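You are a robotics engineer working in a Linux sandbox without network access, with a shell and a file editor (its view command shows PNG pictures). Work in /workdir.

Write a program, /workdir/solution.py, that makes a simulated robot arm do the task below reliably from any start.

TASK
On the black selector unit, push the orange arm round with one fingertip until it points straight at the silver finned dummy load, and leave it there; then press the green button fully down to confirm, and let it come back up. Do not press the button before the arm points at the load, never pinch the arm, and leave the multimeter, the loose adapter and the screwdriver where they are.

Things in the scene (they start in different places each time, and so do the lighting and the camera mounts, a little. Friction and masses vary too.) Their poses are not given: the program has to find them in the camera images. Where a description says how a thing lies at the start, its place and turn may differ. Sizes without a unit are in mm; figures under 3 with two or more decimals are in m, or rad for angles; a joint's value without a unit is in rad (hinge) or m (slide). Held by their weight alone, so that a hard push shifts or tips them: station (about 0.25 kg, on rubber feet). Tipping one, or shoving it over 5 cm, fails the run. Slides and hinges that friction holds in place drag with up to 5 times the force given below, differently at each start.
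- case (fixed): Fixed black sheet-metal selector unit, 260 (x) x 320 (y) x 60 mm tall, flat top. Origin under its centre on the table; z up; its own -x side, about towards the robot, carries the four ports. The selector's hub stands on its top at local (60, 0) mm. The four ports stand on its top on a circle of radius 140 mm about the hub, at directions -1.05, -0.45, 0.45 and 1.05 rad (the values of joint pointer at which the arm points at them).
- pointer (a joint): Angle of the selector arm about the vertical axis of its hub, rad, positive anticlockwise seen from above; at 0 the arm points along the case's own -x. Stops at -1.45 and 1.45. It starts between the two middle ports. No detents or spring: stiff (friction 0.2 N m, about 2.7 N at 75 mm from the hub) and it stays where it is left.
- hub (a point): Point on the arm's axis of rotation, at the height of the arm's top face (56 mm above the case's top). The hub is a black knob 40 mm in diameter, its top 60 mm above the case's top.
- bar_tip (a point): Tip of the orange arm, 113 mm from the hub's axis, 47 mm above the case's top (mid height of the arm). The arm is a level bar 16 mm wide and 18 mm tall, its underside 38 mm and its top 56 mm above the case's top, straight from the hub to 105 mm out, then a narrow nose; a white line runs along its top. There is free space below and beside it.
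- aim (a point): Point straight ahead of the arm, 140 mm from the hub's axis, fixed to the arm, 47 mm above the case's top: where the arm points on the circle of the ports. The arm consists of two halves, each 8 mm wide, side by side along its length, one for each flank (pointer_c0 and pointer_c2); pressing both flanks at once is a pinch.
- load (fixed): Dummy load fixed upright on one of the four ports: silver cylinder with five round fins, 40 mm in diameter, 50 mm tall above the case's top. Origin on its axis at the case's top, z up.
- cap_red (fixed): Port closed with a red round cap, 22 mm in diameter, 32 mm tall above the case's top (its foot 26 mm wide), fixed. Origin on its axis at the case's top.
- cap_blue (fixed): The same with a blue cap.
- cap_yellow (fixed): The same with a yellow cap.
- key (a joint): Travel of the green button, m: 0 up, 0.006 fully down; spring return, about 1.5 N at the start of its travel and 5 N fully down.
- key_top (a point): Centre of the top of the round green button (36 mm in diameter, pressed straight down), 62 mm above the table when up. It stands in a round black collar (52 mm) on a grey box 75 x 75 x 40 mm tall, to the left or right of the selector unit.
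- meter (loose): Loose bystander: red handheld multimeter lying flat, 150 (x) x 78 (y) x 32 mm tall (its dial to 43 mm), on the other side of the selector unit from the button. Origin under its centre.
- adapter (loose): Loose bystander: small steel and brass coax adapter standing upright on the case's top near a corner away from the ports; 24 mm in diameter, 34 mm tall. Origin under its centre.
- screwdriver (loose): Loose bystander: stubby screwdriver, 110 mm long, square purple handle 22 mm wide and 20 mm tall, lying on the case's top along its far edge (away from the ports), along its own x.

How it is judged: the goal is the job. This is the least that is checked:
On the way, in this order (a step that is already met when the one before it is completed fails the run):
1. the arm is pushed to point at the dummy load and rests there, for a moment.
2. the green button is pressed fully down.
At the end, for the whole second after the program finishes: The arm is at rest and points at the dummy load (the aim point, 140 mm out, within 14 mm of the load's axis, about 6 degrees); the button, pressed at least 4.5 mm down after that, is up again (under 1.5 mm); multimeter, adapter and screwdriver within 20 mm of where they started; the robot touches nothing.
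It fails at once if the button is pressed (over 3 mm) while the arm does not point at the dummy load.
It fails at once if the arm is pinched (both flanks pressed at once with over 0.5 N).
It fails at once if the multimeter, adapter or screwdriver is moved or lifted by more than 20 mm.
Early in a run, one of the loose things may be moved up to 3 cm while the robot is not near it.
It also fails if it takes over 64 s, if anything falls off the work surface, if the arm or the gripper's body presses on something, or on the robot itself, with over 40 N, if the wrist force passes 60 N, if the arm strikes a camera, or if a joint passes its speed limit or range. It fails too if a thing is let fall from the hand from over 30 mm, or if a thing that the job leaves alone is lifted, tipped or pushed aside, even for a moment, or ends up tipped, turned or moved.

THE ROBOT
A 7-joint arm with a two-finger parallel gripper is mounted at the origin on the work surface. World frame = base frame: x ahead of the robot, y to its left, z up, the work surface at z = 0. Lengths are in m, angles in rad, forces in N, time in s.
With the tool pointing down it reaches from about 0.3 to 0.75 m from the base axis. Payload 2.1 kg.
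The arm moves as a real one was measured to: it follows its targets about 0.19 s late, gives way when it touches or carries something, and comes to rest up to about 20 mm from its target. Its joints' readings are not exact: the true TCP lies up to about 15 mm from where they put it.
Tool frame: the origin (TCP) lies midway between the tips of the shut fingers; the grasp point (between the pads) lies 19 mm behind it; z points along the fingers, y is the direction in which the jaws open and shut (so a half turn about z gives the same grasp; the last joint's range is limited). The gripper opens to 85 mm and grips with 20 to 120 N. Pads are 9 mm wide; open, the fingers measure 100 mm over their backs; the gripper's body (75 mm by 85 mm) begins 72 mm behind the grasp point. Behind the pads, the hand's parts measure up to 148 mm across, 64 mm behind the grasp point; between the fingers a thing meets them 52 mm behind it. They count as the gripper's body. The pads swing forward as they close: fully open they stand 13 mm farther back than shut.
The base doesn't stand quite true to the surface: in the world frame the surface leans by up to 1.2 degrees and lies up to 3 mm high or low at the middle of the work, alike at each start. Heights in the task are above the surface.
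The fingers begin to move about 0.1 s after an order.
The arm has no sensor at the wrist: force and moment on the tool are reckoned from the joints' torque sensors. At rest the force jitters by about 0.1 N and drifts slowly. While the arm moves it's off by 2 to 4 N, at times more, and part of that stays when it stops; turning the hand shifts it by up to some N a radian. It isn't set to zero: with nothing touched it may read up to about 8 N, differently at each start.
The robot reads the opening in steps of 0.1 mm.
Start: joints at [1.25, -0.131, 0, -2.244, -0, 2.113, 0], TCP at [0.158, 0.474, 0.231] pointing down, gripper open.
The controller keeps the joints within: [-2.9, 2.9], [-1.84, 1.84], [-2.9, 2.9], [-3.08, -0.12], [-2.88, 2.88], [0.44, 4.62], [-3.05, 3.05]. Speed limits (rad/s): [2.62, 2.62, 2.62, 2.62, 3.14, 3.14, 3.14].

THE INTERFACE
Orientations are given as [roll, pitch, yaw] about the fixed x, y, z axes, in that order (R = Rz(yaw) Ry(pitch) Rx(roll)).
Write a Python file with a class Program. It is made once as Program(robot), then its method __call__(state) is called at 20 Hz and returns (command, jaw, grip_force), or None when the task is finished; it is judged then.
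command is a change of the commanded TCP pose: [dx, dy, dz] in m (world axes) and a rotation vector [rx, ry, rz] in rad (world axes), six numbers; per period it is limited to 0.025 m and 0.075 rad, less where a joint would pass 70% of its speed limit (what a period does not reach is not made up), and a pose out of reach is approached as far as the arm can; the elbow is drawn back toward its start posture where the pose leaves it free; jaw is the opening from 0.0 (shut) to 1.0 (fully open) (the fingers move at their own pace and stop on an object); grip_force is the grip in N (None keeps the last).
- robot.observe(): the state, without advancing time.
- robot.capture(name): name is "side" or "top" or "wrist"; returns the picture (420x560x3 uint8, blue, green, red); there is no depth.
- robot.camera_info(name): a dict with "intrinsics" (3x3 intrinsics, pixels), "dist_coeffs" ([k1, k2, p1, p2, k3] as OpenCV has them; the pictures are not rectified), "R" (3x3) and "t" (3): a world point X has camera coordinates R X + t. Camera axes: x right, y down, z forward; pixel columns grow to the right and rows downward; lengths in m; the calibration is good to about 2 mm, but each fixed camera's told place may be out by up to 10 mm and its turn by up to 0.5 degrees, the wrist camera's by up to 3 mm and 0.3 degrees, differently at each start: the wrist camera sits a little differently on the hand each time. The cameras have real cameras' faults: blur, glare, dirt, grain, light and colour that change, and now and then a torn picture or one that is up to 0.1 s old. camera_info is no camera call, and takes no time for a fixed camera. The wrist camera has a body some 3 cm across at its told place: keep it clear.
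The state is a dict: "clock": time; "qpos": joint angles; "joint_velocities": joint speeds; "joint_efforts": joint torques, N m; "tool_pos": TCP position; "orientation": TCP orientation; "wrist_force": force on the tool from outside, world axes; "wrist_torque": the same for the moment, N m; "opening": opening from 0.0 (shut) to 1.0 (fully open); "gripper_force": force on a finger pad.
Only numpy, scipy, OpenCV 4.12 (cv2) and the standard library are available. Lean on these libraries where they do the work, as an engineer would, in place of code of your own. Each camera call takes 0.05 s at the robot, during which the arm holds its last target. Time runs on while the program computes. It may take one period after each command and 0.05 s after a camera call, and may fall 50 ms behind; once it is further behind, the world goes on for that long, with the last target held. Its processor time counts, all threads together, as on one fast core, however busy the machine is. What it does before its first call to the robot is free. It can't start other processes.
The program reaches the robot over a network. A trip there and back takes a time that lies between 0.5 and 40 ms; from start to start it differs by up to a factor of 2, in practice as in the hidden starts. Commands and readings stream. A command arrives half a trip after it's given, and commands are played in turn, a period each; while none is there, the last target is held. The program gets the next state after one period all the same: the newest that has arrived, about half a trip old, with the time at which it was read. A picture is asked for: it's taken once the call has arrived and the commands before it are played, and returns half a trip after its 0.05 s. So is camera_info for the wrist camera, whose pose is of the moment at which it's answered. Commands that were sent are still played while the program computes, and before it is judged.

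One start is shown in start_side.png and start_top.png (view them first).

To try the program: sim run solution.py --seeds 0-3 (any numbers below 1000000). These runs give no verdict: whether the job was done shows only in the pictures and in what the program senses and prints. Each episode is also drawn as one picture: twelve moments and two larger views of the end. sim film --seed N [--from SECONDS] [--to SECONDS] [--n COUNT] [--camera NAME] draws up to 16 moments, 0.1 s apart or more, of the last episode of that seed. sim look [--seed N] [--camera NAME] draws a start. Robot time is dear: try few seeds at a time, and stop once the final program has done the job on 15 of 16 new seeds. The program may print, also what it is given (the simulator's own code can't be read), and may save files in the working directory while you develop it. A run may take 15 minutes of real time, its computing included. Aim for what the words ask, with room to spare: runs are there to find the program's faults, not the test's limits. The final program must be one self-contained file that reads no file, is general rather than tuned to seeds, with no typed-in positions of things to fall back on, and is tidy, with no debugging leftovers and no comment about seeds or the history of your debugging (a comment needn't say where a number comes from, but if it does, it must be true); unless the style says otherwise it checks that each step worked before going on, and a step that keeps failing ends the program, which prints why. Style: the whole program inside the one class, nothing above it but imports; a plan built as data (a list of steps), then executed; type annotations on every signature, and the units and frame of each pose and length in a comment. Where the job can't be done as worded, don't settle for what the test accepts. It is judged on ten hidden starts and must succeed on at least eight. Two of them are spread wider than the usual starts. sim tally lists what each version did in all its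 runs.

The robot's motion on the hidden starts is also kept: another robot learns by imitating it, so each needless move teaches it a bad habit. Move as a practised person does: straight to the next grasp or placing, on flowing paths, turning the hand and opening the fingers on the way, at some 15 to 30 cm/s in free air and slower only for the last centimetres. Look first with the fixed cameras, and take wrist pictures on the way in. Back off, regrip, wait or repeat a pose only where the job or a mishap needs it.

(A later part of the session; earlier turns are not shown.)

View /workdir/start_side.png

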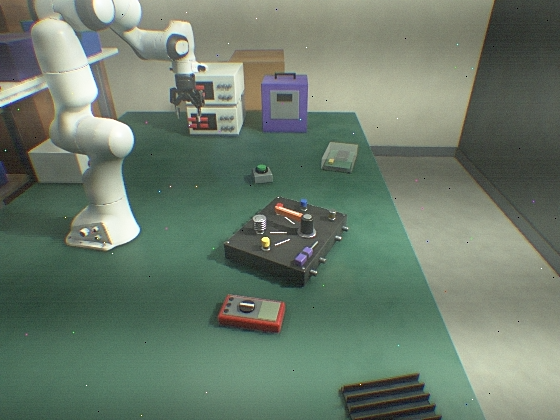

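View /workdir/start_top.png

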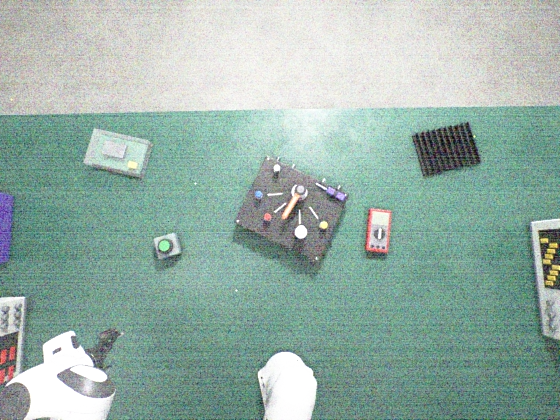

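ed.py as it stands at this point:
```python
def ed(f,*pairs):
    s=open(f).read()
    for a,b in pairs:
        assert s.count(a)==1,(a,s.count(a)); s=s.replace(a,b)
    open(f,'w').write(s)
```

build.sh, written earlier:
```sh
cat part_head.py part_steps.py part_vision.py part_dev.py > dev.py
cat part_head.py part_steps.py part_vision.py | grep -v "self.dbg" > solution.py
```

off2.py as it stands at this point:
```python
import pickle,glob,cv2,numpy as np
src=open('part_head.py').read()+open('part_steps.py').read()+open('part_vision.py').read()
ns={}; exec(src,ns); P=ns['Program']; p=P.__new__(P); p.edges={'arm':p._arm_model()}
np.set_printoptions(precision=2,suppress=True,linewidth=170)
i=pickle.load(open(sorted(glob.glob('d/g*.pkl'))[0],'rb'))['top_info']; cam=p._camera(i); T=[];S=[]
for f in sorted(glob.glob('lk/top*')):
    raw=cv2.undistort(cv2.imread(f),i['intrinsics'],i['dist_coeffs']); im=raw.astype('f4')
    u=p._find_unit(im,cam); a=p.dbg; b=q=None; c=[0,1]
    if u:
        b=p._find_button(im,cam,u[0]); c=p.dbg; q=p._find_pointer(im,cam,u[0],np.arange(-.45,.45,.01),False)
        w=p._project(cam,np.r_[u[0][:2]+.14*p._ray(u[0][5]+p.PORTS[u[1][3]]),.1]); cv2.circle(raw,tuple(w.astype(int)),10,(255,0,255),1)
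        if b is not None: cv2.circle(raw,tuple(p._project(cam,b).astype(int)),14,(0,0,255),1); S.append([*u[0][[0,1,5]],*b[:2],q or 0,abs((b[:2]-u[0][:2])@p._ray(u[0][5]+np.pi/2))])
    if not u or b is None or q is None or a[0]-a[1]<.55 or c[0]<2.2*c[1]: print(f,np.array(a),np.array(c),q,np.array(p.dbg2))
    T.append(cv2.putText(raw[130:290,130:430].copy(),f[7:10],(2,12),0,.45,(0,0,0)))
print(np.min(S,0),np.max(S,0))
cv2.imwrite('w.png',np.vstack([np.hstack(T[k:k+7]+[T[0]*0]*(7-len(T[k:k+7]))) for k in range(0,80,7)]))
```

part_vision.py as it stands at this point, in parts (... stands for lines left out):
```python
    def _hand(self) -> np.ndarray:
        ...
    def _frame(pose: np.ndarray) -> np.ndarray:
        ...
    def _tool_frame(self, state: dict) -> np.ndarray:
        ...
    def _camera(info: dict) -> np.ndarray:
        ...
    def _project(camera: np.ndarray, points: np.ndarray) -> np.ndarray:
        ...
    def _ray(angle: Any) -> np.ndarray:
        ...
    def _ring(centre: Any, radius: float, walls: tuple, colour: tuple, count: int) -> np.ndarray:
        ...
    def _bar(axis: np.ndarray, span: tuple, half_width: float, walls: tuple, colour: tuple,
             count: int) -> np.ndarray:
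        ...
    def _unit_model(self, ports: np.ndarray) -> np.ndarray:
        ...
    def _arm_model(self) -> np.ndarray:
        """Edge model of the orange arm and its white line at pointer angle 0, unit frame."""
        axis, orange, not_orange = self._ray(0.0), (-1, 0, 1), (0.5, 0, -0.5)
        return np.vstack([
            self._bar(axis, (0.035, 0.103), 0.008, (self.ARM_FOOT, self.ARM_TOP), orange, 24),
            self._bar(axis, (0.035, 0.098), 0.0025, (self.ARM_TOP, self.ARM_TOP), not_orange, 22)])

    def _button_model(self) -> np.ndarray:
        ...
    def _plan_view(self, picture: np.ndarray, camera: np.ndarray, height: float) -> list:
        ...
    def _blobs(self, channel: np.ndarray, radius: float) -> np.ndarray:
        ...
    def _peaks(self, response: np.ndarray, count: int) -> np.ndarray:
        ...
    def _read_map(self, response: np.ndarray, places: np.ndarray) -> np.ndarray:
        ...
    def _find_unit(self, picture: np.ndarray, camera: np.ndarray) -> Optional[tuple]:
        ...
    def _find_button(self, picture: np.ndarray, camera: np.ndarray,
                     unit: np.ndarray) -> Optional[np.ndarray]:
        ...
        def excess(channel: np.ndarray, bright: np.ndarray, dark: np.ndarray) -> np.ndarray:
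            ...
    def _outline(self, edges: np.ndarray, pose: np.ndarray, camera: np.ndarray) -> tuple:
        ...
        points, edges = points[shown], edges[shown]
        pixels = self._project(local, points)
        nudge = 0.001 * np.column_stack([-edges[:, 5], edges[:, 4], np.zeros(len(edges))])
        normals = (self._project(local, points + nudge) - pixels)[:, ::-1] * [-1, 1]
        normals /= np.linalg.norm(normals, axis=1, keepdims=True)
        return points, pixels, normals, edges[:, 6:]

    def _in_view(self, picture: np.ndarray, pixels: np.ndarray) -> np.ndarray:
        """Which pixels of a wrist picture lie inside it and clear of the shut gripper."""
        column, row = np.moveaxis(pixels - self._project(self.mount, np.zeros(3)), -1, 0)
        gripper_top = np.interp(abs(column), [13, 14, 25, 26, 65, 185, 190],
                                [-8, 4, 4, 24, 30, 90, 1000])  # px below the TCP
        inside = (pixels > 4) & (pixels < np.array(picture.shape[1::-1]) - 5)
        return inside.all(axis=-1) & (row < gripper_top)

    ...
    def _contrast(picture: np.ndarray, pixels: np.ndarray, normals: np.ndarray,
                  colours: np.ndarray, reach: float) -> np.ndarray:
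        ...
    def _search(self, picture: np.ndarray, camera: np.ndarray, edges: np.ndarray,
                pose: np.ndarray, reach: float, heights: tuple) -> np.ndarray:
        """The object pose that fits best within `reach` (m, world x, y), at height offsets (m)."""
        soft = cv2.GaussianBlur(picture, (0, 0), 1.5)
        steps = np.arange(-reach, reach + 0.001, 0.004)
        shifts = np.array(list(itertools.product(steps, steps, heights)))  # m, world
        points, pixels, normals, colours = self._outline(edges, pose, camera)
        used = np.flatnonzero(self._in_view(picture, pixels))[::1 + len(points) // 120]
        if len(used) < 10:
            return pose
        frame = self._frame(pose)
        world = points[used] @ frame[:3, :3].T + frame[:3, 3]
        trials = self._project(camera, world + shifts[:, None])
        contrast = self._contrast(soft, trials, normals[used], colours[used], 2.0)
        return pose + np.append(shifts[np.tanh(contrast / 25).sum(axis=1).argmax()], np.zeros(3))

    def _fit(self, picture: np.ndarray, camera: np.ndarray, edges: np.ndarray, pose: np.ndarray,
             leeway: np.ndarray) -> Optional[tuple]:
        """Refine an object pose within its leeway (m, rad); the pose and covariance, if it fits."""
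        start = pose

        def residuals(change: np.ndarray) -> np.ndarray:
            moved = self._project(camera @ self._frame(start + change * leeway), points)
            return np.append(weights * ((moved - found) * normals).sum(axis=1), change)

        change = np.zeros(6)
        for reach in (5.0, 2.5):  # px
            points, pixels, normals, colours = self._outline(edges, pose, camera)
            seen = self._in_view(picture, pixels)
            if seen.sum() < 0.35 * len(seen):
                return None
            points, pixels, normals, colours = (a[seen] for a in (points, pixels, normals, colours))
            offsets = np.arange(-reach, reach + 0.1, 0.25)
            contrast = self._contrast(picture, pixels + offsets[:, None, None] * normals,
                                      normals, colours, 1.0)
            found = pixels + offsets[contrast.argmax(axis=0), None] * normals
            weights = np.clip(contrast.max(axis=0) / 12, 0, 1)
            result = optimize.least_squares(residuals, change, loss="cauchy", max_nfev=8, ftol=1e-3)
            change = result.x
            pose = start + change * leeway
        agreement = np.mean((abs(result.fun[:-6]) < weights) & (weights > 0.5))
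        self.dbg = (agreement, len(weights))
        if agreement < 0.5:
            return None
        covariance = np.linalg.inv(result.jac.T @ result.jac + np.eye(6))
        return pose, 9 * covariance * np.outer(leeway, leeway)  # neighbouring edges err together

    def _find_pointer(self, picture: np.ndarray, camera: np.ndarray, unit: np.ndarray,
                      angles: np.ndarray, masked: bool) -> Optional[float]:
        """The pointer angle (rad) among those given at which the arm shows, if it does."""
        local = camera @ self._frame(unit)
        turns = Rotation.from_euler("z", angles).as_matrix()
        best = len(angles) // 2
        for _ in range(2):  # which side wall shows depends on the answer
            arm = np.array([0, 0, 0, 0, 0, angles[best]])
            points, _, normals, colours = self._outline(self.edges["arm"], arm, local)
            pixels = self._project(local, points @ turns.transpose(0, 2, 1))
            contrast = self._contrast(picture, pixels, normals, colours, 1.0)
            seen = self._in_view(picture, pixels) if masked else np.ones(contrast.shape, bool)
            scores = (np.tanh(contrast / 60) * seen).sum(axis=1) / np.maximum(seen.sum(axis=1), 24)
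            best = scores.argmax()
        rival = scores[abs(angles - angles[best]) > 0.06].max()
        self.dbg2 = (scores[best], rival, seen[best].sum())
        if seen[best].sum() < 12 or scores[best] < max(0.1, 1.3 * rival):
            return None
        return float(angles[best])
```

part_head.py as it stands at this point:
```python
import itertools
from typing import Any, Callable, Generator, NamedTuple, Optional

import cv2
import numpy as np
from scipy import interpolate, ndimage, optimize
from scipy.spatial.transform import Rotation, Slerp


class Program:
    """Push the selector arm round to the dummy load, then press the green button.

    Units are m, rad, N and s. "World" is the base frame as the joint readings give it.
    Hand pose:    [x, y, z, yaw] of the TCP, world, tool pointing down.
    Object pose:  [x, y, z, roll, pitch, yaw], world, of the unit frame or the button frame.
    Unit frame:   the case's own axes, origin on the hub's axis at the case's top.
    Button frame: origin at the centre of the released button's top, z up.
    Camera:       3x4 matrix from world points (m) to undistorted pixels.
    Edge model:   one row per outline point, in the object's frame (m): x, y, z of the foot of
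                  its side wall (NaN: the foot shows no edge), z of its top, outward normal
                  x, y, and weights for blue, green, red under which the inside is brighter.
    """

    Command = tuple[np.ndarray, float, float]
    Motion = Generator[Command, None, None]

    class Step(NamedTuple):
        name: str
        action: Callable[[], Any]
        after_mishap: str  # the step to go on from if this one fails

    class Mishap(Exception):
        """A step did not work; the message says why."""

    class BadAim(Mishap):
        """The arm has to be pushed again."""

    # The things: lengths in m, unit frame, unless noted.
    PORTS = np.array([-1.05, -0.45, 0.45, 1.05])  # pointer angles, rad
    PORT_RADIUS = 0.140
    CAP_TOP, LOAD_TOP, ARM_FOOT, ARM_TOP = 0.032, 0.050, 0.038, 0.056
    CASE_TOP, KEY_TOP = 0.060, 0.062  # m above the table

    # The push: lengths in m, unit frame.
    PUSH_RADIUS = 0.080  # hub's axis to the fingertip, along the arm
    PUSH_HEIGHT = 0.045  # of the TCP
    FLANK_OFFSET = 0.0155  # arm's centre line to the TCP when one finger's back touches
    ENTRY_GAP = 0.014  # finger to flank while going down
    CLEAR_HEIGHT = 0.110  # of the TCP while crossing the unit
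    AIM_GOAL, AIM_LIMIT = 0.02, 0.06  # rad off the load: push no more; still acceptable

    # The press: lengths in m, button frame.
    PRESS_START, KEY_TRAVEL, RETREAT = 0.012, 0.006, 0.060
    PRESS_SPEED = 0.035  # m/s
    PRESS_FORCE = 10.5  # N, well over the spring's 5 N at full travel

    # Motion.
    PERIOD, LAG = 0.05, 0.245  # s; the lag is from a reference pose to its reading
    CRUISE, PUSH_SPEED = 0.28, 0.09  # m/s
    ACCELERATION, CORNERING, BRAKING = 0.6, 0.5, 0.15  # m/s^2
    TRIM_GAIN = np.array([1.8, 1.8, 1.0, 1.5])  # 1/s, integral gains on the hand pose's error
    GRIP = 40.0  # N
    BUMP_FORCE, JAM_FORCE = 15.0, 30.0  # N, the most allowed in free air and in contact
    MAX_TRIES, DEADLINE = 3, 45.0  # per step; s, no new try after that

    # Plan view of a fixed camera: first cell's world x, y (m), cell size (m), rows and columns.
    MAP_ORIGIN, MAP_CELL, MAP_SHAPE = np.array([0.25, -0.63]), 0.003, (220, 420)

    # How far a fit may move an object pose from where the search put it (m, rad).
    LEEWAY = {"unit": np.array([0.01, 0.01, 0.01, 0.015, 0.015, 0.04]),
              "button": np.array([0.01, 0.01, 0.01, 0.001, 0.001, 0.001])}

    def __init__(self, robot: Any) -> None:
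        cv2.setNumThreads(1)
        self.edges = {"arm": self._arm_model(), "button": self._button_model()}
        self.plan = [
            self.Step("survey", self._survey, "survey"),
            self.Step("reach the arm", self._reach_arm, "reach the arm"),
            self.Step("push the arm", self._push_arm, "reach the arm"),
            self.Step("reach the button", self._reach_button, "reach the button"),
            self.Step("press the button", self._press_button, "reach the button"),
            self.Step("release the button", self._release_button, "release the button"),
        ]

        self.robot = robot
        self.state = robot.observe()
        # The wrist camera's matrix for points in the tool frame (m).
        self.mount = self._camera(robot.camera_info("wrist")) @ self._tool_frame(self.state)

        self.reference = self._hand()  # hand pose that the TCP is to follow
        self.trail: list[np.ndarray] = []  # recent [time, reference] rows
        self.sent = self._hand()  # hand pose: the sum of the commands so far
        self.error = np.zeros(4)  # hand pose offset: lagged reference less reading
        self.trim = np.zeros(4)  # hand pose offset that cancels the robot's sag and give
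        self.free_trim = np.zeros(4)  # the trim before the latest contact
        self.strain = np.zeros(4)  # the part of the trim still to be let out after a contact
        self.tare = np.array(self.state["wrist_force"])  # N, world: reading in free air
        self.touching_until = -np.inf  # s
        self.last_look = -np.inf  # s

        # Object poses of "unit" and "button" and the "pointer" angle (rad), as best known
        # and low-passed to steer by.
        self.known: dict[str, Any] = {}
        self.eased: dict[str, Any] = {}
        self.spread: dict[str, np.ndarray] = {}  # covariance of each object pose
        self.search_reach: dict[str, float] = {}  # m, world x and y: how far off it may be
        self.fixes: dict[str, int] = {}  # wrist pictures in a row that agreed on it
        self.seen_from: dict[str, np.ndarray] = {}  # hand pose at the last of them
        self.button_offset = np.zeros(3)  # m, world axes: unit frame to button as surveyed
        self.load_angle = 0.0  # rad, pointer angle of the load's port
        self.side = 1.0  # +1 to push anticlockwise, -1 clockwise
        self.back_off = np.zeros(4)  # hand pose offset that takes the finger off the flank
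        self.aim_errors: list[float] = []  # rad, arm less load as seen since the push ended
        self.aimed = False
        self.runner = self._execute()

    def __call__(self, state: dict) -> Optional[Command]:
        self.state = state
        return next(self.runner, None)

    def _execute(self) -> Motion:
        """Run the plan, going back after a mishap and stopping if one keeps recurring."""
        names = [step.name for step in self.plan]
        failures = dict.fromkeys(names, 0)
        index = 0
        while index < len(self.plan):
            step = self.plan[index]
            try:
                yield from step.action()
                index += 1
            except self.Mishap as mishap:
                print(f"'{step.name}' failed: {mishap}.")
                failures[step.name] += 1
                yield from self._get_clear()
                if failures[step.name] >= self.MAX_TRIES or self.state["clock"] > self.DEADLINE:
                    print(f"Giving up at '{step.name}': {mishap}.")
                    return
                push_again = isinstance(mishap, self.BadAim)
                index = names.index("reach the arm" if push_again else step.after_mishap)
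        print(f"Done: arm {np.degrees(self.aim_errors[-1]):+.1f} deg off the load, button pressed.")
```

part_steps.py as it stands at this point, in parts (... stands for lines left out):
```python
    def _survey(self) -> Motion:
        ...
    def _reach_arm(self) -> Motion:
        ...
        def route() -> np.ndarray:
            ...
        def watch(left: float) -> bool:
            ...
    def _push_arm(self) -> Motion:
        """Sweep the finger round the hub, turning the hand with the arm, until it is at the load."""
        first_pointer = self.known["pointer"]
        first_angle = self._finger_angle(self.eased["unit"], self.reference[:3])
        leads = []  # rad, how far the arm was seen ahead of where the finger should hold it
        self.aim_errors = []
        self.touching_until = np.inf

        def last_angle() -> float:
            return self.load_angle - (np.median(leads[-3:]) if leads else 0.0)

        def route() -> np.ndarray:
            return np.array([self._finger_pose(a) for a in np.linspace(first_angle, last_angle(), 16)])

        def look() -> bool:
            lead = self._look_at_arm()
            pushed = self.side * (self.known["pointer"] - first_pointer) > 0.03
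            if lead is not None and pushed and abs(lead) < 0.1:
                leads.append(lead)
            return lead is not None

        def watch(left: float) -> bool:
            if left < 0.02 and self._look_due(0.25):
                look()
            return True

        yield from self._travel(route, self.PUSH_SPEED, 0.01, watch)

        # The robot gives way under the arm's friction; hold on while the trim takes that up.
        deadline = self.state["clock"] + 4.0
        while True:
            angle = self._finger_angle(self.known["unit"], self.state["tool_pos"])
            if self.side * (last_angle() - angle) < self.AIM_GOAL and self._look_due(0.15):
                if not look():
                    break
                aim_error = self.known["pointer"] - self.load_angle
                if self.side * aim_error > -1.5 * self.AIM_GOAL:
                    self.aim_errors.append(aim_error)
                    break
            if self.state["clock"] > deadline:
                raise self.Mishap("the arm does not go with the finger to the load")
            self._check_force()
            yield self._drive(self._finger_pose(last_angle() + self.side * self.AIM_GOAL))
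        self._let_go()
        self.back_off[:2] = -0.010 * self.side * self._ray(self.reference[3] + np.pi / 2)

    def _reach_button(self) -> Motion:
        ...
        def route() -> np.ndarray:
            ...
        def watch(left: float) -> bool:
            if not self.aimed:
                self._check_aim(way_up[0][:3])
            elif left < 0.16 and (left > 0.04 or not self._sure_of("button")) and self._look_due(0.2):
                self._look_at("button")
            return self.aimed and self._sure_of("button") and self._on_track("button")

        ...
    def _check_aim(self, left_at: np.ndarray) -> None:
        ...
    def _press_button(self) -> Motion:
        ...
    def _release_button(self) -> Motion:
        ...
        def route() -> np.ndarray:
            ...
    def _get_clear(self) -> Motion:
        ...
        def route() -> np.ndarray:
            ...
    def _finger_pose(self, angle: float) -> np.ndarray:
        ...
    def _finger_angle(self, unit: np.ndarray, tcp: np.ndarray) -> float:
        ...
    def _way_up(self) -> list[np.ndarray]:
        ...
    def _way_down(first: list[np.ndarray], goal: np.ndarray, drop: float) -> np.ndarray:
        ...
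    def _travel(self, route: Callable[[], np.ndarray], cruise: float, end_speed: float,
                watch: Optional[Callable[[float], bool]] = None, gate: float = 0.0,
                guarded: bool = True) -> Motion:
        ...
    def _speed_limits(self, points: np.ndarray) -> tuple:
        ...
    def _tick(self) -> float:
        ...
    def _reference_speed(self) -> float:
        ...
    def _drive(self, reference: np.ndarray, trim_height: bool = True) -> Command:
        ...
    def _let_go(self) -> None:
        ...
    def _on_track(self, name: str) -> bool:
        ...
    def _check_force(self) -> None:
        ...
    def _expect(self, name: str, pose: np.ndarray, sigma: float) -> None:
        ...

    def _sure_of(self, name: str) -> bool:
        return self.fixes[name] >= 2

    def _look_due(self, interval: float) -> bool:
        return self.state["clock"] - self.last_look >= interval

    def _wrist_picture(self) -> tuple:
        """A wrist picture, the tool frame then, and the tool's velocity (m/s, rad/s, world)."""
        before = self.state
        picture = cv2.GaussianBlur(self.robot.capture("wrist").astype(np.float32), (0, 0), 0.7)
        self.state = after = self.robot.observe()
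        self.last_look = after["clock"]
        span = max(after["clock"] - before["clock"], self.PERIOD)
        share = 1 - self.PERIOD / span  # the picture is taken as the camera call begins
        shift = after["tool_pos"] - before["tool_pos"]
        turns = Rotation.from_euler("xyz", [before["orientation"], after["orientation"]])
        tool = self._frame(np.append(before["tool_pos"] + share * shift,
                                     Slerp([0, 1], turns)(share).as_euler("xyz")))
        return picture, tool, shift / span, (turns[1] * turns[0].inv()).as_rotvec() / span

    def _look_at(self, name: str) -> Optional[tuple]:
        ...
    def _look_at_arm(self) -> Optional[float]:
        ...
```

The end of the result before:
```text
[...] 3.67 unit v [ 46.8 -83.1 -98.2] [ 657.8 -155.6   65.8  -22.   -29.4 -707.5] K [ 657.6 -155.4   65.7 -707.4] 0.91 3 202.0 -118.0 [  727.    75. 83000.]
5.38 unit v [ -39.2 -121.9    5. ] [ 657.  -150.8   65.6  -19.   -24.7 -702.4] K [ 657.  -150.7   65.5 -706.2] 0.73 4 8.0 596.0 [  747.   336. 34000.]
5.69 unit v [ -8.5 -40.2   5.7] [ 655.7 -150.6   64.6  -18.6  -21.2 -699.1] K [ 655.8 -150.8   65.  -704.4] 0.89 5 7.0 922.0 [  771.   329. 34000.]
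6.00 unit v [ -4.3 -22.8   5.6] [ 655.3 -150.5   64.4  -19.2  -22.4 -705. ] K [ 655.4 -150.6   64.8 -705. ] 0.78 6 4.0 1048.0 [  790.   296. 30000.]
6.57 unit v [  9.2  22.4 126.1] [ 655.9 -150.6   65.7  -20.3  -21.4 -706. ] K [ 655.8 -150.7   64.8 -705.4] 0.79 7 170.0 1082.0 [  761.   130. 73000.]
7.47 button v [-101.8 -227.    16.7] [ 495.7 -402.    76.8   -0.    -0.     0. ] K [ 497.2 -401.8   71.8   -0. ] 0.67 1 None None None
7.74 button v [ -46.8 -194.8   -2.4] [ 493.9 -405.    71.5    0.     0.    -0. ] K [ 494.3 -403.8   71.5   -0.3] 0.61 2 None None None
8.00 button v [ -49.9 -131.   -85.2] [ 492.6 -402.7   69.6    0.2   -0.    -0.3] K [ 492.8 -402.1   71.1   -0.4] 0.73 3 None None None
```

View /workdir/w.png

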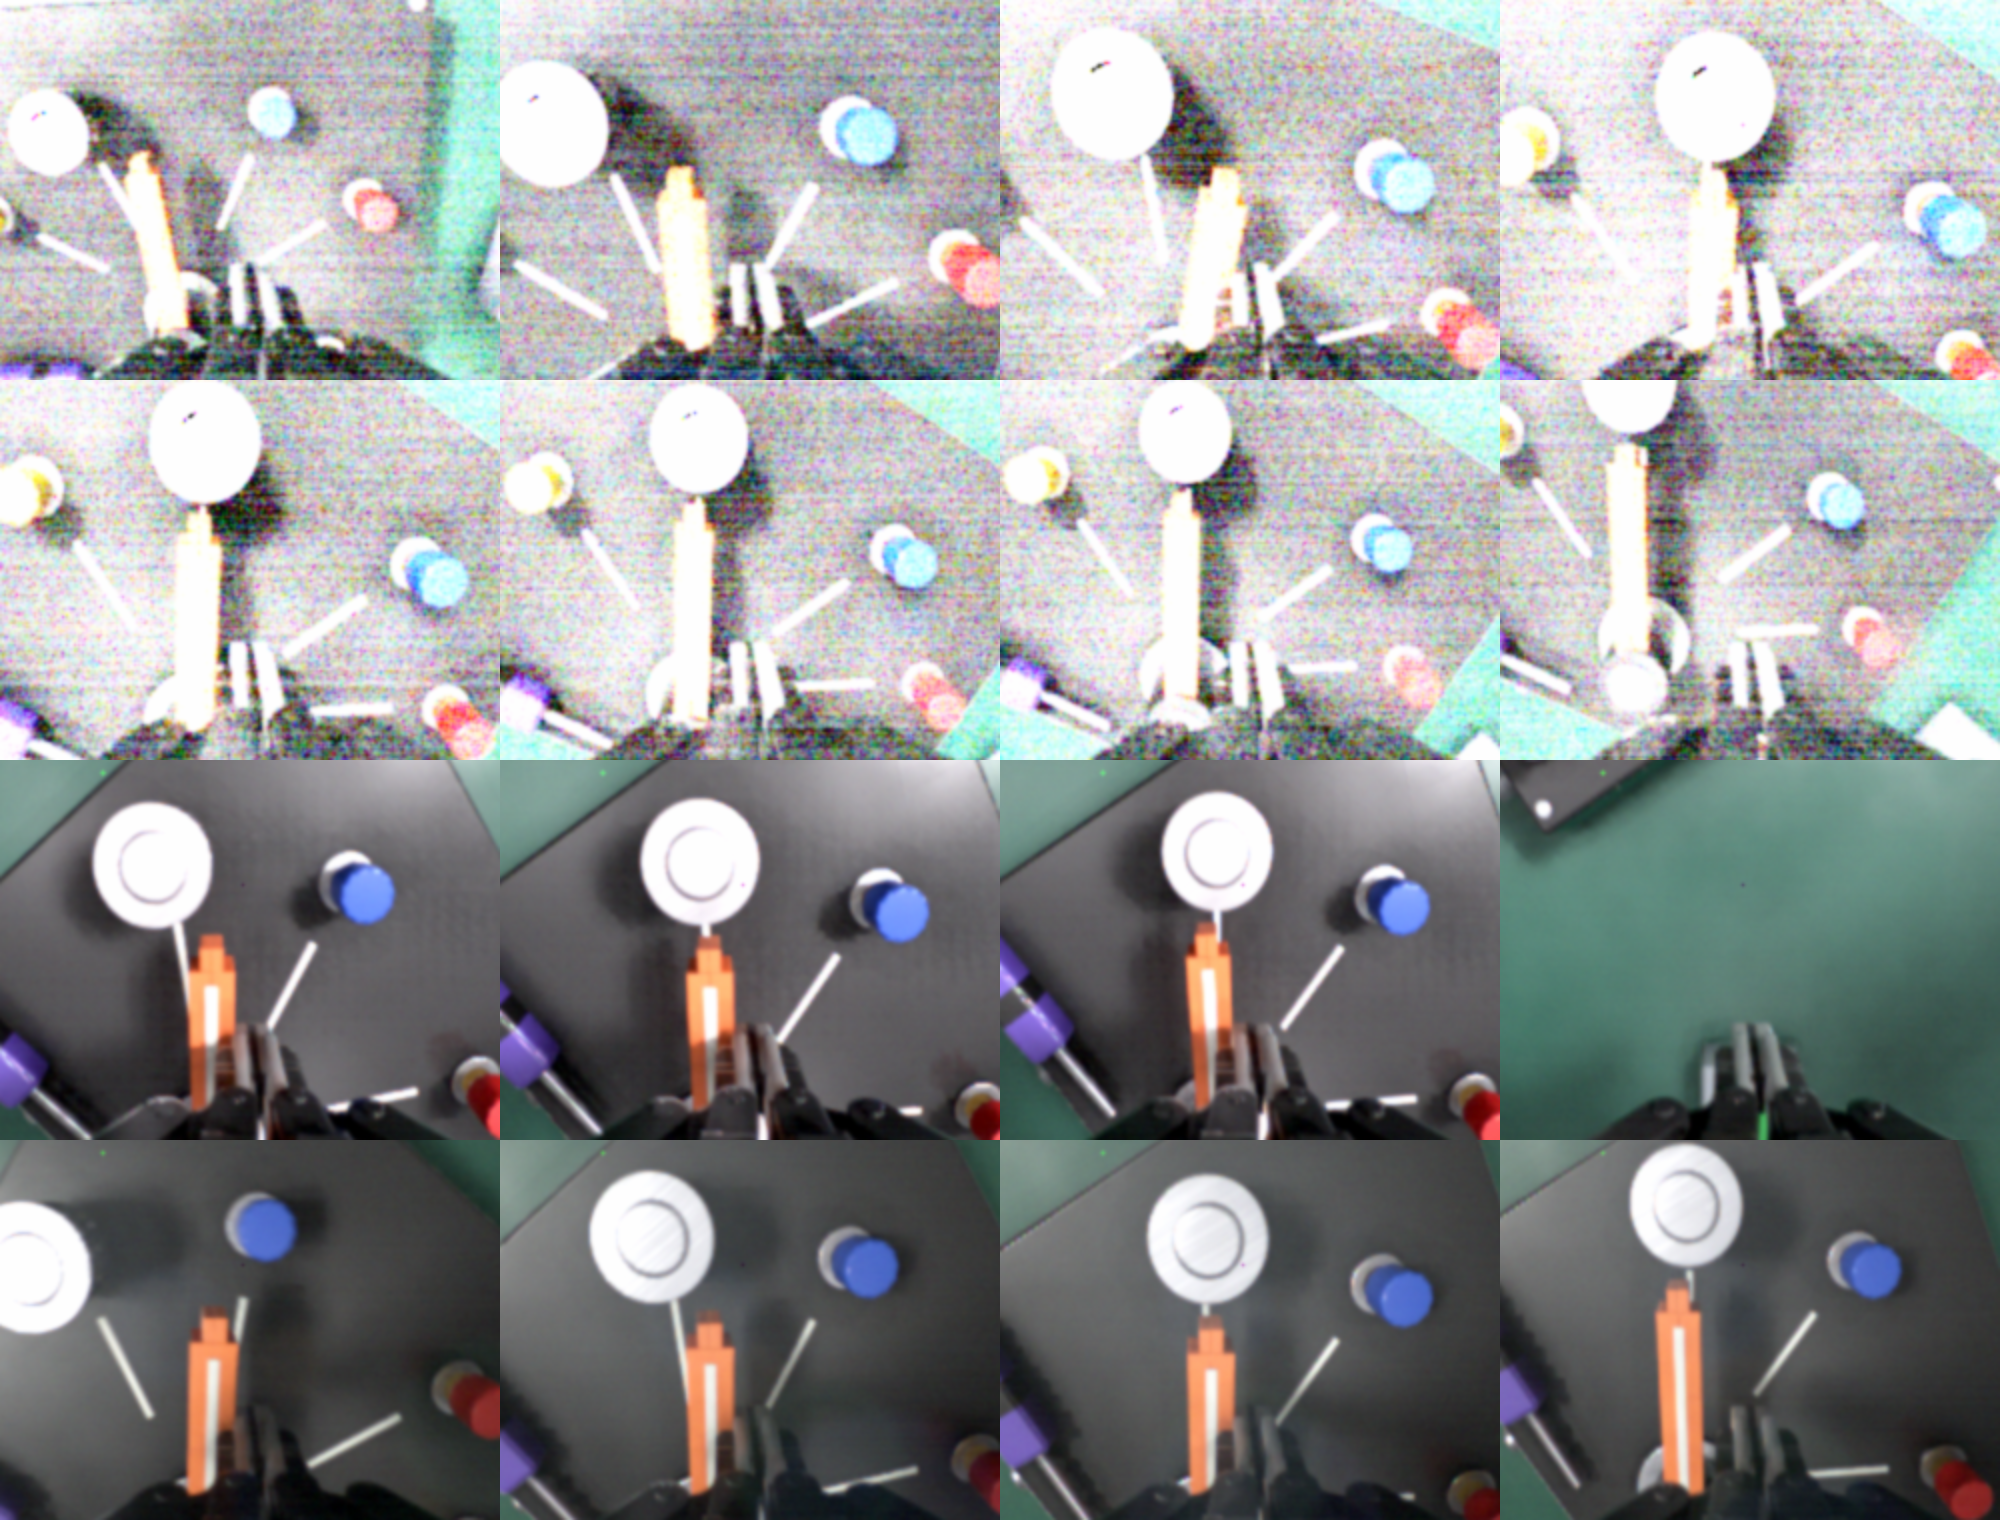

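```bash
cd /workdir; cat > fp2.py <<'E'
import pickle,glob,cv2,numpy as np,sys
src=open('part_head.py').read()+open('part_steps.py').read()+open('part_vision.py').read()
src=src.replace("        self.dbg = (agreement, len(weights))\n        if agreement < 0.5:","""        c=self._contrast(picture,self._project(camera @ self._frame(pose), points)[None],normals,colours,1.5)[0]
        self.dbg=(agreement,np.tanh(c/12).mean(),len(c)); self.pose=pose
        if 0:""")
ns={}; exec(src,ns); P=ns['Program']; p=P.__new__(P); rng=np.random.default_rng(0)
np.set_printoptions(precision=2,suppress=True,linewidth=170)
D={f[4:-4]:pickle.load(open(f,'rb')) for f in sorted(glob.glob('d/r_*.pkl'))}
def noise(im): return np.median(abs(im-cv2.blur(im,(3,3)))[::4,::4])
print({k:round(float(noise(d['pics'][3]['im'].astype('f4'))),2) for k,d in D.items()})
for extra in (0,.8,1.2):
  out={}
  for tag,d in D.items():
    p.mount=d['mount']; p.edges=d['edges']; noisy=tag=='7024_1268'
    for q in d['pics']:
        if q['pose'] is None and not noisy: continue
        n=q['name']; cam=p.mount@np.linalg.inv(q['tool']); im=q['im'].astype('f4'); T=q['known'] if q['pose'] is None else q['pose']
        if extra: im=cv2.GaussianBlur(im,(0,0),extra)
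        for wrong in ((0,1,1,1,1) if noisy else (0,1)):
            a=rng.uniform(0,6.3); x=T+np.r_[np.array([np.cos(a),np.sin(a)])*(.09 if wrong else .02),0,0,0,0]
            p.dbg=None; x=p._search(im,cam,p.edges[n],x,.04,(0,)); r=p._fit(im,cam,p.edges[n],x,p.LEEWAY[n])
            if p.dbg: out.setdefault((noisy,n,wrong),[]).append((*p.dbg[:2],np.linalg.norm(p.pose[:2]-T[:2])*1e3))
  for k,v in sorted(out.items()):
    v=np.array(v); print(extra,k,len(v),*np.percentile(v,[0,5,50,95,100],axis=0).T)
E
OMP_NUM_THREADS=1 python3 fp2.py
cat > fp3.py <<'E'
exec(open('fp2.py').read().split('def noise')[0])
ax=p._ray(0.)
for extra in (0,.8):
 for w in [(-1,0,1),(-.5,0,1),(-.25,0.25,1),(0,0,1),(0,.3,.7)]:
  E=np.vstack([p._bar(ax,(.035,.103),.008,(.038,.056),w,36),p._bar(ax,(.035,.098),.0025,(.056,.056),(.5,0,-.5),22)]); out={}
  for tag,d in D.items():
    p.mount=d['mount']; p.edges={'arm':E}; noisy=tag=='7024_1268'
    for q in d['pics']:
        if q['name']!='unit' or (q.get('lead') is None and not noisy): continue
        T=q['known'] if q['pose'] is None else q['pose']; tr=q['pointer']
        if noisy: tr=.125 if q['t']<4.2 else .46
        if noisy and 4.2<q['t']<5: continue
        im=q['im'].astype('f4')
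        if extra: im=cv2.GaussianBlur(im,(0,0),extra)
        r=p._find_pointer(im,p.mount@np.linalg.inv(q['tool']),T,np.arange(tr-.5,tr+.35,.004),True)
        out.setdefault(noisy,[]).append((p.dbg2[0],p.dbg2[0]/p.dbg2[1],np.nan if r is None else abs(r-tr)*100))
  for k,v in sorted(out.items()):
    v=np.array(v); print(extra,w,k,len(v),np.isnan(v[:,2]).sum(),*np.nanpercentile(v,[0,5,50,100],axis=0).T)
E
OMP_NUM_THREADS=1 python3 fp3.py
```

```text
{'5642_-154': 0.22, '5674_681': 0.33, '5691_-166': 0.44, '5757_472': 1.44, '5914_-899': 0.44, '5929_-398': 0.44, '5976_-2048': 0.56, '6144_867': 0.67, '6273_1130': 0.33, '6477_1225': 0.33, '6549_539': 0.22, '6555_-885': 0.33, '6558_-1507': 0.44, '6824_-434': 0.44, '6957_505': 0.33, '6999_501': 0.33, '7024_1268': 3.33, '7100_204': 0.67, '7103_-410': 0.22}
0 (False, 'button', 0) 52 [0.61 0.7  0.86 0.97 0.98] [0.79 0.95 1.   1.   1.  ] [0.01 0.02 0.1  0.69 2.95]
0 (False, 'button', 1) 49 [0.03 0.03 0.08 0.24 0.31] [0.04 0.09 0.15 0.26 0.28] [ 41.26  51.99  64.48  99.33 132.67]
0 (False, 'unit', 0) 128 [0.68 0.71 0.84 0.94 0.97] [0.81 0.85 0.93 0.99 1.  ] [0.   0.01 0.03 0.11 1.29]
0 (False, 'unit', 1) 113 [0.03 0.05 0.13 0.29 0.38] [-0.01  0.04  0.13  0.29  0.37] [ 45.    46.5   79.27 120.92 132.23]
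0 (True, 'button', 0) 3 [0.6  0.61 0.71 0.87 0.89] [0.61 0.63 0.77 0.94 0.96] [0.11 0.13 0.28 1.43 1.56]
0 (True, 'button', 1) 12 [0.22 0.24 0.34 0.51 0.52] [0.1  0.12 0.27 0.38 0.4 ] [ 50.23  55.09  63.89 127.22 135.24]
0 (True, 'unit', 0) 31 [0.41 0.42 0.5  0.63 0.71] [0.64 0.68 0.76 0.86 0.87] [0.02 0.03 0.19 5.09 6.17]
0 (True, 'unit', 1) 115 [0.17 0.24 0.31 0.42 0.53] [0.02 0.06 0.17 0.31 0.48] [ 40.44  53.61  84.59 125.73 134.68]
0.8 (False, 'button', 0) 52 [0.48 0.68 0.86 0.97 0.98] [0.87 0.96 1.   1.   1.  ] [0.01 0.04 0.15 0.46 1.82]
0.8 (False, 'button', 1) 47 [0.03 0.03 0.06 0.18 0.24] [-0.01  0.08  0.16  0.24  0.53] [ 37.15  50.71  64.09  74.39 128.89]
0.8 (False, 'unit', 0) 128 [0.63 0.7  0.83 0.94 0.96] [0.77 0.85 0.93 0.99 1.  ] [0.01 0.01 0.04 0.14 0.37]
0.8 (False, 'unit', 1) 119 [0.01 0.04 0.14 0.25 0.31] [-0.02  0.03  0.13  0.26  0.36] [ 37.74  42.35  77.2  122.15 127.67]
0.8 (True, 'button', 0) 3 [0.49 0.51 0.63 0.85 0.87] [0.6  0.62 0.78 0.93 0.95] [0.28 0.28 0.29 1.08 1.17]
0.8 (True, 'button', 1) 6 [0.23 0.24 0.3  0.39 0.41] [0.22 0.22 0.35 0.49 0.49] [ 42.88  47.65  84.04 116.73 119.91]
0.8 (True, 'unit', 0) 31 [0.38 0.43 0.51 0.62 0.73] [0.69 0.7  0.78 0.87 0.88] [0.02 0.03 0.34 4.95 5.93]
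0.8 (True, 'unit', 1) 121 [0.16 0.19 0.26 0.37 0.47] [0.05 0.07 0.18 0.31 0.38] [ 37.04  54.82  80.25 120.56 130.43]
1.2 (False, 'button', 0) 52 [0.48 0.66 0.84 0.94 0.97] [0.86 0.97 1.   1.   1.  ] [0.04 0.06 0.27 0.98 2.83]
1.2 (False, 'button', 1) 47 [0.   0.03 0.06 0.19 0.29] [0.02 0.1  0.17 0.25 0.47] [ 42.51  60.39  64.78 114.36 138.83]
1.2 (False, 'unit', 0) 129 [0.65 0.71 0.8  0.92 0.95] [0.81 0.85 0.93 0.99 1.  ] [0.   0.02 0.07 0.27 1.07]
1.2 (False, 'unit', 1) 114 [0.02 0.05 0.14 0.28 0.32] [0.02 0.05 0.15 0.29 0.32] [ 38.96  49.46  78.2  122.72 125.63]
1.2 (True, 'button', 0) 3 [0.53 0.53 0.58 0.8  0.82] [0.58 0.6  0.77 0.9  0.91] [0.33 0.33 0.37 0.54 0.56]
1.2 (True, 'button', 1) 6 [0.11 0.12 0.18 0.33 0.34] [0.19 0.19 0.21 0.41 0.43] [ 63.39  63.4   88.2  112.29 112.77]
1.2 (True, 'unit', 0) 31 [0.38 0.44 0.53 0.64 0.73] [0.69 0.7  0.78 0.87 0.87] [0.05 0.1  0.45 4.81 5.94]
1.2 (True, 'unit', 1) 118 [0.09 0.14 0.2  0.31 0.43] [0.03 0.07 0.17 0.29 0.45] [ 41.45  56.57  87.14 122.45 139.65]
0 (-1, 0, 1) False 121 0 [0.34 0.47 0.71 0.87] [ 1.53  1.79  2.93 28.38] [0.  0.  0.  0.8]
0 (-1, 0, 1) True 30 9 [0.1  0.11 0.18 0.44] [1.   1.03 1.46 4.69] [ 0.   0.   0.8 23.6]
0 (-0.5, 0, 1) False 121 0 [0.46 0.56 0.72 0.89] [  1.52   2.51   4.26 496.16] [0.  0.  0.  0.4]
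0 (-0.5, 0, 1) True 30 4 [0.14 0.15 0.2  0.43] [1.01 1.08 2.17 6.65] [ 0.   0.   0.8 28.4]
0 (-0.25, 0.25, 1) False 121 0 [0.56 0.6  0.75 0.9 ] [ 1.39  2.31  5.54 40.98] [0.  0.  0.  0.8]
0 (-0.25, 0.25, 1) True 30 6 [0.12 0.16 0.25 0.44] [1.07 1.1  2.07 9.6 ] [0.  0.  0.4 4.4]
0 (0, 0, 1) False 121 0 [0.51 0.58 0.73 0.89] [ 1.35  2.24  5.58 42.38] [0.  0.  0.  0.8]
0 (0, 0, 1) True 30 5 [0.1  0.15 0.26 0.4 ] [ 1.02  1.14  2.   10.99] [0.  0.  0.8 5.6]
0 (0, 0.3, 0.7) False 121 0 [0.46 0.54 0.7  0.86] [ 1.38  2.1   5.15 46.73] [0.  0.  0.  0.8]
0 (0, 0.3, 0.7) True 30 2 [0.1  0.16 0.26 0.44] [ 1.21  1.33  2.17 12.64] [ 0.   0.   0.8 15.2]
0.8 (-1, 0, 1) False 121 0 [0.35 0.44 0.65 0.82] [ 1.58  1.78  2.74 29.81] [0.  0.  0.  0.8]
0.8 (-1, 0, 1) True 30 8 [0.09 0.1  0.15 0.4 ] [1.05 1.13 1.57 4.97] [ 0.    0.02  1.6  23.6 ]
0.8 (-0.5, 0, 1) False 121 0 [0.46 0.52 0.67 0.83] [ 1.81  2.63  4.29 45.64] [0.  0.  0.  0.8]
0.8 (-0.5, 0, 1) True 30 6 [0.11 0.13 0.18 0.39] [1.04 1.07 2.22 8.63] [ 0.   0.   0.4 23.2]
0.8 (-0.25, 0.25, 1) False 121 0 [0.52 0.57 0.71 0.86] [ 1.49  2.23  5.61 40.91] [0.  0.  0.  0.8]
0.8 (-0.25, 0.25, 1) True 30 1 [0.12 0.16 0.25 0.42] [ 1.22  1.34  2.3  15.09] [0.  0.  0.8 6.4]
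0.8 (0, 0, 1) False 121 0 [0.47 0.53 0.68 0.85] [ 1.45  2.16  5.44 41.01] [0.  0.  0.  0.8]
0.8 (0, 0, 1) True 30 3 [0.1  0.14 0.24 0.38] [ 1.11  1.24  2.12 13.25] [0.  0.  0.8 6. ]
0.8 (0, 0.3, 0.7) False 121 0 [0.42 0.49 0.65 0.81] [ 1.45  1.95  4.84 82.74] [0.  0.  0.  0.8]
0.8 (0, 0.3, 0.7) True 30 1 [0.1  0.14 0.25 0.41] [ 1.31  1.38  2.17 19.97] [0.  0.  0.8 7.2]
```

```bash
cd /workdir; cat > fp3.py <<'E'
exec(open('fp2.py').read().split('def noise')[0])
ax=p._ray(0.); cases=[]
for tag,d in D.items():
    p.mount=d['mount']; noisy=tag=='7024_1268'
    for q in d['pics']:
        if q['name']!='unit' or (q.get('lead') is None and not noisy): continue
        tr=q['pointer']; im=cv2.GaussianBlur(q['im'].astype('f4'),(0,0),.7); cam=p.mount@np.linalg.inv(q['tool']); T=q['pose']
        if noisy:
            tr=.125 if q['t']<4.2 else .46
            if 4.2<q['t']<5: continue
            T=p._fit(im,cam,d['edges']['unit'],p._search(im,cam,d['edges']['unit'],q['known'],.008,(0,)),p.LEEWAY['unit'])[0]
        cases.append(('noisy' if noisy else 'ok',im,cam,T,tr,p.mount))
        if not noisy: cases.append(('glare',np.minimum(im*1.3+125,255),cam,T,tr,p.mount))
for ws in [[(-1,0,1)],[(-.25,0.25,1)],[(-.4,.2,1)],[(-1,0,1),(0,.3,.7)],[(-.6,0,.6),(0,.4,1)]]:
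  E=np.vstack([p._bar(ax,(.035,.103),.008,(.038,.056),w,36//len(ws)) for w in ws]+[p._bar(ax,(.035,.098),.0025,(.056,.056),(.5,0,-.5),18)]); out={}; p.edges={'arm':E}
  for k,im,cam,T,tr,p.mount in cases:
        r=p._find_pointer(im,cam,T,np.arange(tr-.5,tr+.35,.004),True)
        out.setdefault(k,[]).append((p.dbg2[0],p.dbg2[0]/p.dbg2[1],np.nan if r is None else abs(r-tr)*100))
  for k,v in sorted(out.items()):
    v=np.array(v); print(ws,k,len(v),np.isnan(v[:,2]).sum(),*np.nanpercentile(v,[0,5,50,100],axis=0).T)
E
OMP_NUM_THREADS=1 python3 fp3.py
```

```text
[(-1, 0, 1)] glare 121 66 [0.   0.   0.1  0.45] [ 1.01  1.13  2.   40.19] [ 0.   0.4  2.  17.6]
[(-1, 0, 1)] noisy 30 7 [0.09 0.11 0.17 0.44] [1.02 1.04 1.68 5.63] [ 0.    0.04  1.2  14.8 ]
[(-1, 0, 1)] ok 121 0 [0.35 0.45 0.67 0.83] [ 1.63  1.82  2.81 25.57] [0.  0.  0.  0.8]
[(-0.25, 0.25, 1)] glare 121 64 [0.   0.01 0.11 0.5 ] [1.03 1.08 2.73  nan] [ 0.    0.72  2.   10.4 ]
[(-0.25, 0.25, 1)] noisy 30 2 [0.17 0.19 0.27 0.45] [ 1.09  1.28  2.76 13.45] [0.  0.  0.4 3.2]
[(-0.25, 0.25, 1)] ok 121 0 [0.54 0.6  0.73 0.87] [ 1.52  2.17  5.45 41.05] [0.  0.  0.  0.8]
[(-0.4, 0.2, 1)] glare 121 63 [0.   0.01 0.1  0.5 ] [1.02 1.1  2.68  nan] [ 0.   0.4  1.8 10.4]
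[(-0.4, 0.2, 1)] noisy 30 3 [0.14 0.17 0.26 0.42] [ 1.06  1.21  2.86 10.42] [0.  0.  0.4 2.4]
[(-0.4, 0.2, 1)] ok 121 0 [0.55 0.59 0.72 0.86] [ 1.58  2.39  4.96 28.73] [0.  0.  0.  0.8]
[(-1, 0, 1), (0, 0.3, 0.7)] glare 121 73 [0.   0.01 0.09 0.45] [1.  1.1 2.6 nan] [0.4  0.54 1.6  4.4 ]
[(-1, 0, 1), (0, 0.3, 0.7)] noisy 30 2 [0.14 0.15 0.2  0.36] [1.23 1.29 2.68 6.84] [ 0.   0.   0.8 27.6]
[(-1, 0, 1), (0, 0.3, 0.7)] ok 121 0 [0.45 0.51 0.67 0.83] [ 2.25  3.17  5.34 32.48] [0.  0.  0.  0.4]
[(-0.6, 0, 0.6), (0, 0.4, 1)] glare 121 73 [0.   0.01 0.08 0.42] [1.06 1.11 2.73  nan] [ 0.4   0.54  1.6  10.4 ]
[(-0.6, 0, 0.6), (0, 0.4, 1)] noisy 30 3 [0.12 0.15 0.2  0.34] [1.13 1.21 2.43 7.3 ] [ 0.   0.   0.4 27.6]
[(-0.6, 0, 0.6), (0, 0.4, 1)] ok 121 0 [0.44 0.49 0.62 0.78] [ 2.01  3.24  6.27 33.86] [0.  0.  0.  0.4]
/workdir/fp3.py:18: RuntimeWarning: invalid value encountered in scalar divide
  out.setdefault(k,[]).append((p.dbg2[0],p.dbg2[0]/p.dbg2[1],np.nan if r is None else abs(r-tr)*100))
/workdir/fp3.py:18: RuntimeWarning: divide by zero encountered in scalar divide
  out.setdefault(k,[]).append((p.dbg2[0],p.dbg2[0]/p.dbg2[1],np.nan if r is None else abs(r-tr)*100))
numpy/lib/_function_base_impl.py:4671: RuntimeWarning: invalid value encountered in subtract
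  diff_b_a = subtract(b, a)
```

```bash
cd /workdir; python3 - <<'E'
from ed import ed
ed('part_vision.py',
("(-1, 0, 1), (0.5, 0, -0.5)","(-0.3, 0.25, 1), (0.5, 0, -0.5)"),("orange, 24)","orange, 30)"),("not_orange, 22)","not_orange, 15)"),
("max(0.1, 1.3 * rival)","max(0.13, 1.3 * rival)"),
('''        agreement = np.mean((abs(result.fun[:-6]) < weights) & (weights > 0.5))
        self.dbg = (agreement, len(weights))
        if agreement < 0.5:
''','''        pixels = self._project(camera @ self._frame(pose), points)
        support = np.tanh(self._contrast(picture, pixels[None], normals, colours, 1.5) / 12).mean()
        self.dbg = (support, len(weights))
        if support < 0.55:  # share of the outline that lies on edges of the picture
'''),
("def _in_view(self, picture: np.ndarray, pixels","def _in_view(self, pixels"),
("np.array(picture.shape[1::-1]) - 5","self.PICTURE_SIZE - 5"),
("np.flatnonzero(self._in_view(picture, pixels))","np.flatnonzero(self._in_view(pixels))"),
("seen = self._in_view(picture, pixels)\n","seen = self._in_view(pixels)\n"),
("seen = self._in_view(picture, pixels) if","seen = self._in_view(pixels) if"),
)
ed('part_head.py',("    # How far a fit","    PICTURE_SIZE = np.array([560, 420])  # px, columns and rows\n\n    # How far a fit"))
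ed('part_steps.py',("(0, 0), 0.7)","(0, 0), 1.0)"),
('''            return np.array([self._finger_pose(a) for a in np.linspace(first_angle, last_angle(), 16)])
''','''            angles = np.linspace(first_angle, last_angle() - self.side * self.AIM_GOAL, 16)
            return np.array([self._finger_pose(angle) for angle in angles])
'''),
('''        # The robot gives way under the arm's friction; hold on while the trim takes that up.
        deadline = self.state["clock"] + 4.0
        while True:
''','''        # The robot gives way under the arm's friction: creep on until the finger is there.
        began = self.state["clock"]
        while True:
            elapsed = self.state["clock"] - began
'''),
('if self.state["clock"] > deadline:','if elapsed > 4.0:'),
('''            yield self._drive(self._finger_pose(last_angle() + self.side * self.AIM_GOAL))
''','''            beyond = min(0.07 * elapsed - self.AIM_GOAL, self.AIM_GOAL)  # rad
            yield self._drive(self._finger_pose(last_angle() + self.side * beyond))
'''),
('''            elif left < 0.16 and (left > 0.04 or not self._sure_of("button")) and self._look_due(0.2):
                self._look_at("button")
''','''            elif left < 0.16 and (left > 0.04 or not self._sure_of("button")):
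                if self._look_due(0.2) and (left < 0.08 or self._in_sight("button")):
                    self._look_at("button")
'''),
('''    def _wrist_picture(self)''','''    def _in_sight(self, name: str) -> bool:
        """Whether the origin of a thing's frame should show in a wrist picture taken now."""
        camera = self.mount @ np.linalg.inv(self._tool_frame(self.state))
        return bool(self._in_view(self._project(camera, self.known[name][:3])))

    def _wrist_picture(self)'''),
)
E
sh build.sh; sim run dev.py --seeds 143,153,156,0 > out.txt; python3 sm.py out.txt; grep -E "^seed.*ran" out.txt
(cat dev.py; cat <<'E'
Dev=Program
class Program(Dev):
    """faults: first push overshoots by 0.15 rad; the first press is judged failed"""
    n=0;m=0
    def _push_arm(s):
        s.n+=1; d=s.side*.15*(s.n==1); s.load_angle+=d
        yield from super()._push_arm()
        s.load_angle-=d; s.aim_errors=[e+d for e in s.aim_errors]
    def _press_button(s):
        s.m+=1
        if s.m==1: raise s.Mishap('injected')
        yield from super()._press_button()
E
) > fault.py; sim run fault.py --seeds 20
```

```text
seed 143 7035_1285 load +0.45 p0 +0.13 T [0.1 3.4 1.7 2.9 1.2 0.9] gap 13 r 75-79 h 45-46 btn [ 2.1 -0.  -1.4] vmax 0.31 Ffree 2 Fpush 14 pics 10 rej 0 0 minagree 0.77 [-0.006  0.012] [0.16, 0.007, -0.008] {'wrist_N': 15.61, 'joint_speed': 0.29}
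seed 153 5913_-898 load +1.05 p0 -0.09 T [0.1 3.6 1.7 3.4 1.1 1. ] gap 12 r 74-79 h 44-45 btn [ 3.   0.7 -5.2] vmax 0.32 Ffree 3 Fpush 10 pics 9 rej 0 0 minagree 0.83 [-0.022  0.02 ] [-0.002, -0.005, -0.005] {'wrist_N': 14.93, 'joint_speed': 0.41}
seed 156 6558_-1508 load +1.05 p0 -0.12 T [0.1 3.8 1.7 2.7 1.2 1. ] gap 18 r 71-77 h 37-40 btn [ 3.3 -1.7 -6.9] vmax 0.32 Ffree 2 Fpush 13 pics 10 rej 0 1 minagree 0.85 [-0.01   0.008] [0.006, 0.008, 0.005] {'wrist_N': 16.01, 'joint_speed': 0.43}
seed 0 6611_-976 load -0.45 p0 +0.00 T [0.5 3.8 1.6 2.7 1.2 0.9] gap 11 r 77-80 h 42-43 btn [ 0.7  0.2 -7. ] vmax 0.32 Ffree 3 Fpush 18 pics 10 rej 1 1 minagree 0.87 [ 0.013 -0.017] [-0.014, -0.014, -0.01] {'wrist_N': 15.9, 'joint_speed': 0.36}
seed 143: ran (11.51 s, 0.07 s of it while the program computed)
seed 153: ran (12.1 s, 0.06 s of it while the program computed)
seed 156: ran (11.89 s, 0.05 s of it while the program computed)
seed 0: ran (11.97 s, 0.45 s of it while the program computed)
seed 20: ran (20.42 s)
  peaks (forces smoothed over 0.04 s; joint_speed as a share of its limit): {'wrist_N': 14.75, 'joint_speed': 0.42}
  printed:
    'reach the button' failed: the arm is +8.7 deg off the load.
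    'press the button' failed: injected.
    Done: arm -0.5 deg off the load, button pressed.
    [(0.01, 'survey'), (0.11, 'reach the arm'), (3.79, 'push the arm'), (5.57, 'reach the button'), (6.88, 'reach the arm'), (8.51, 'push the arm'), (10.44, 'reach the button'), (14.28, 'press the button'), (15.38, 'reach the button'), (16.91, 'press the button'), (18.16, 'release the button')] load 1.05 aim [ 0.018 -0.008]
    tag 6775_-759
seed 20 drawn, picture: /workdir/pics/film_45_20.png
1 run
```

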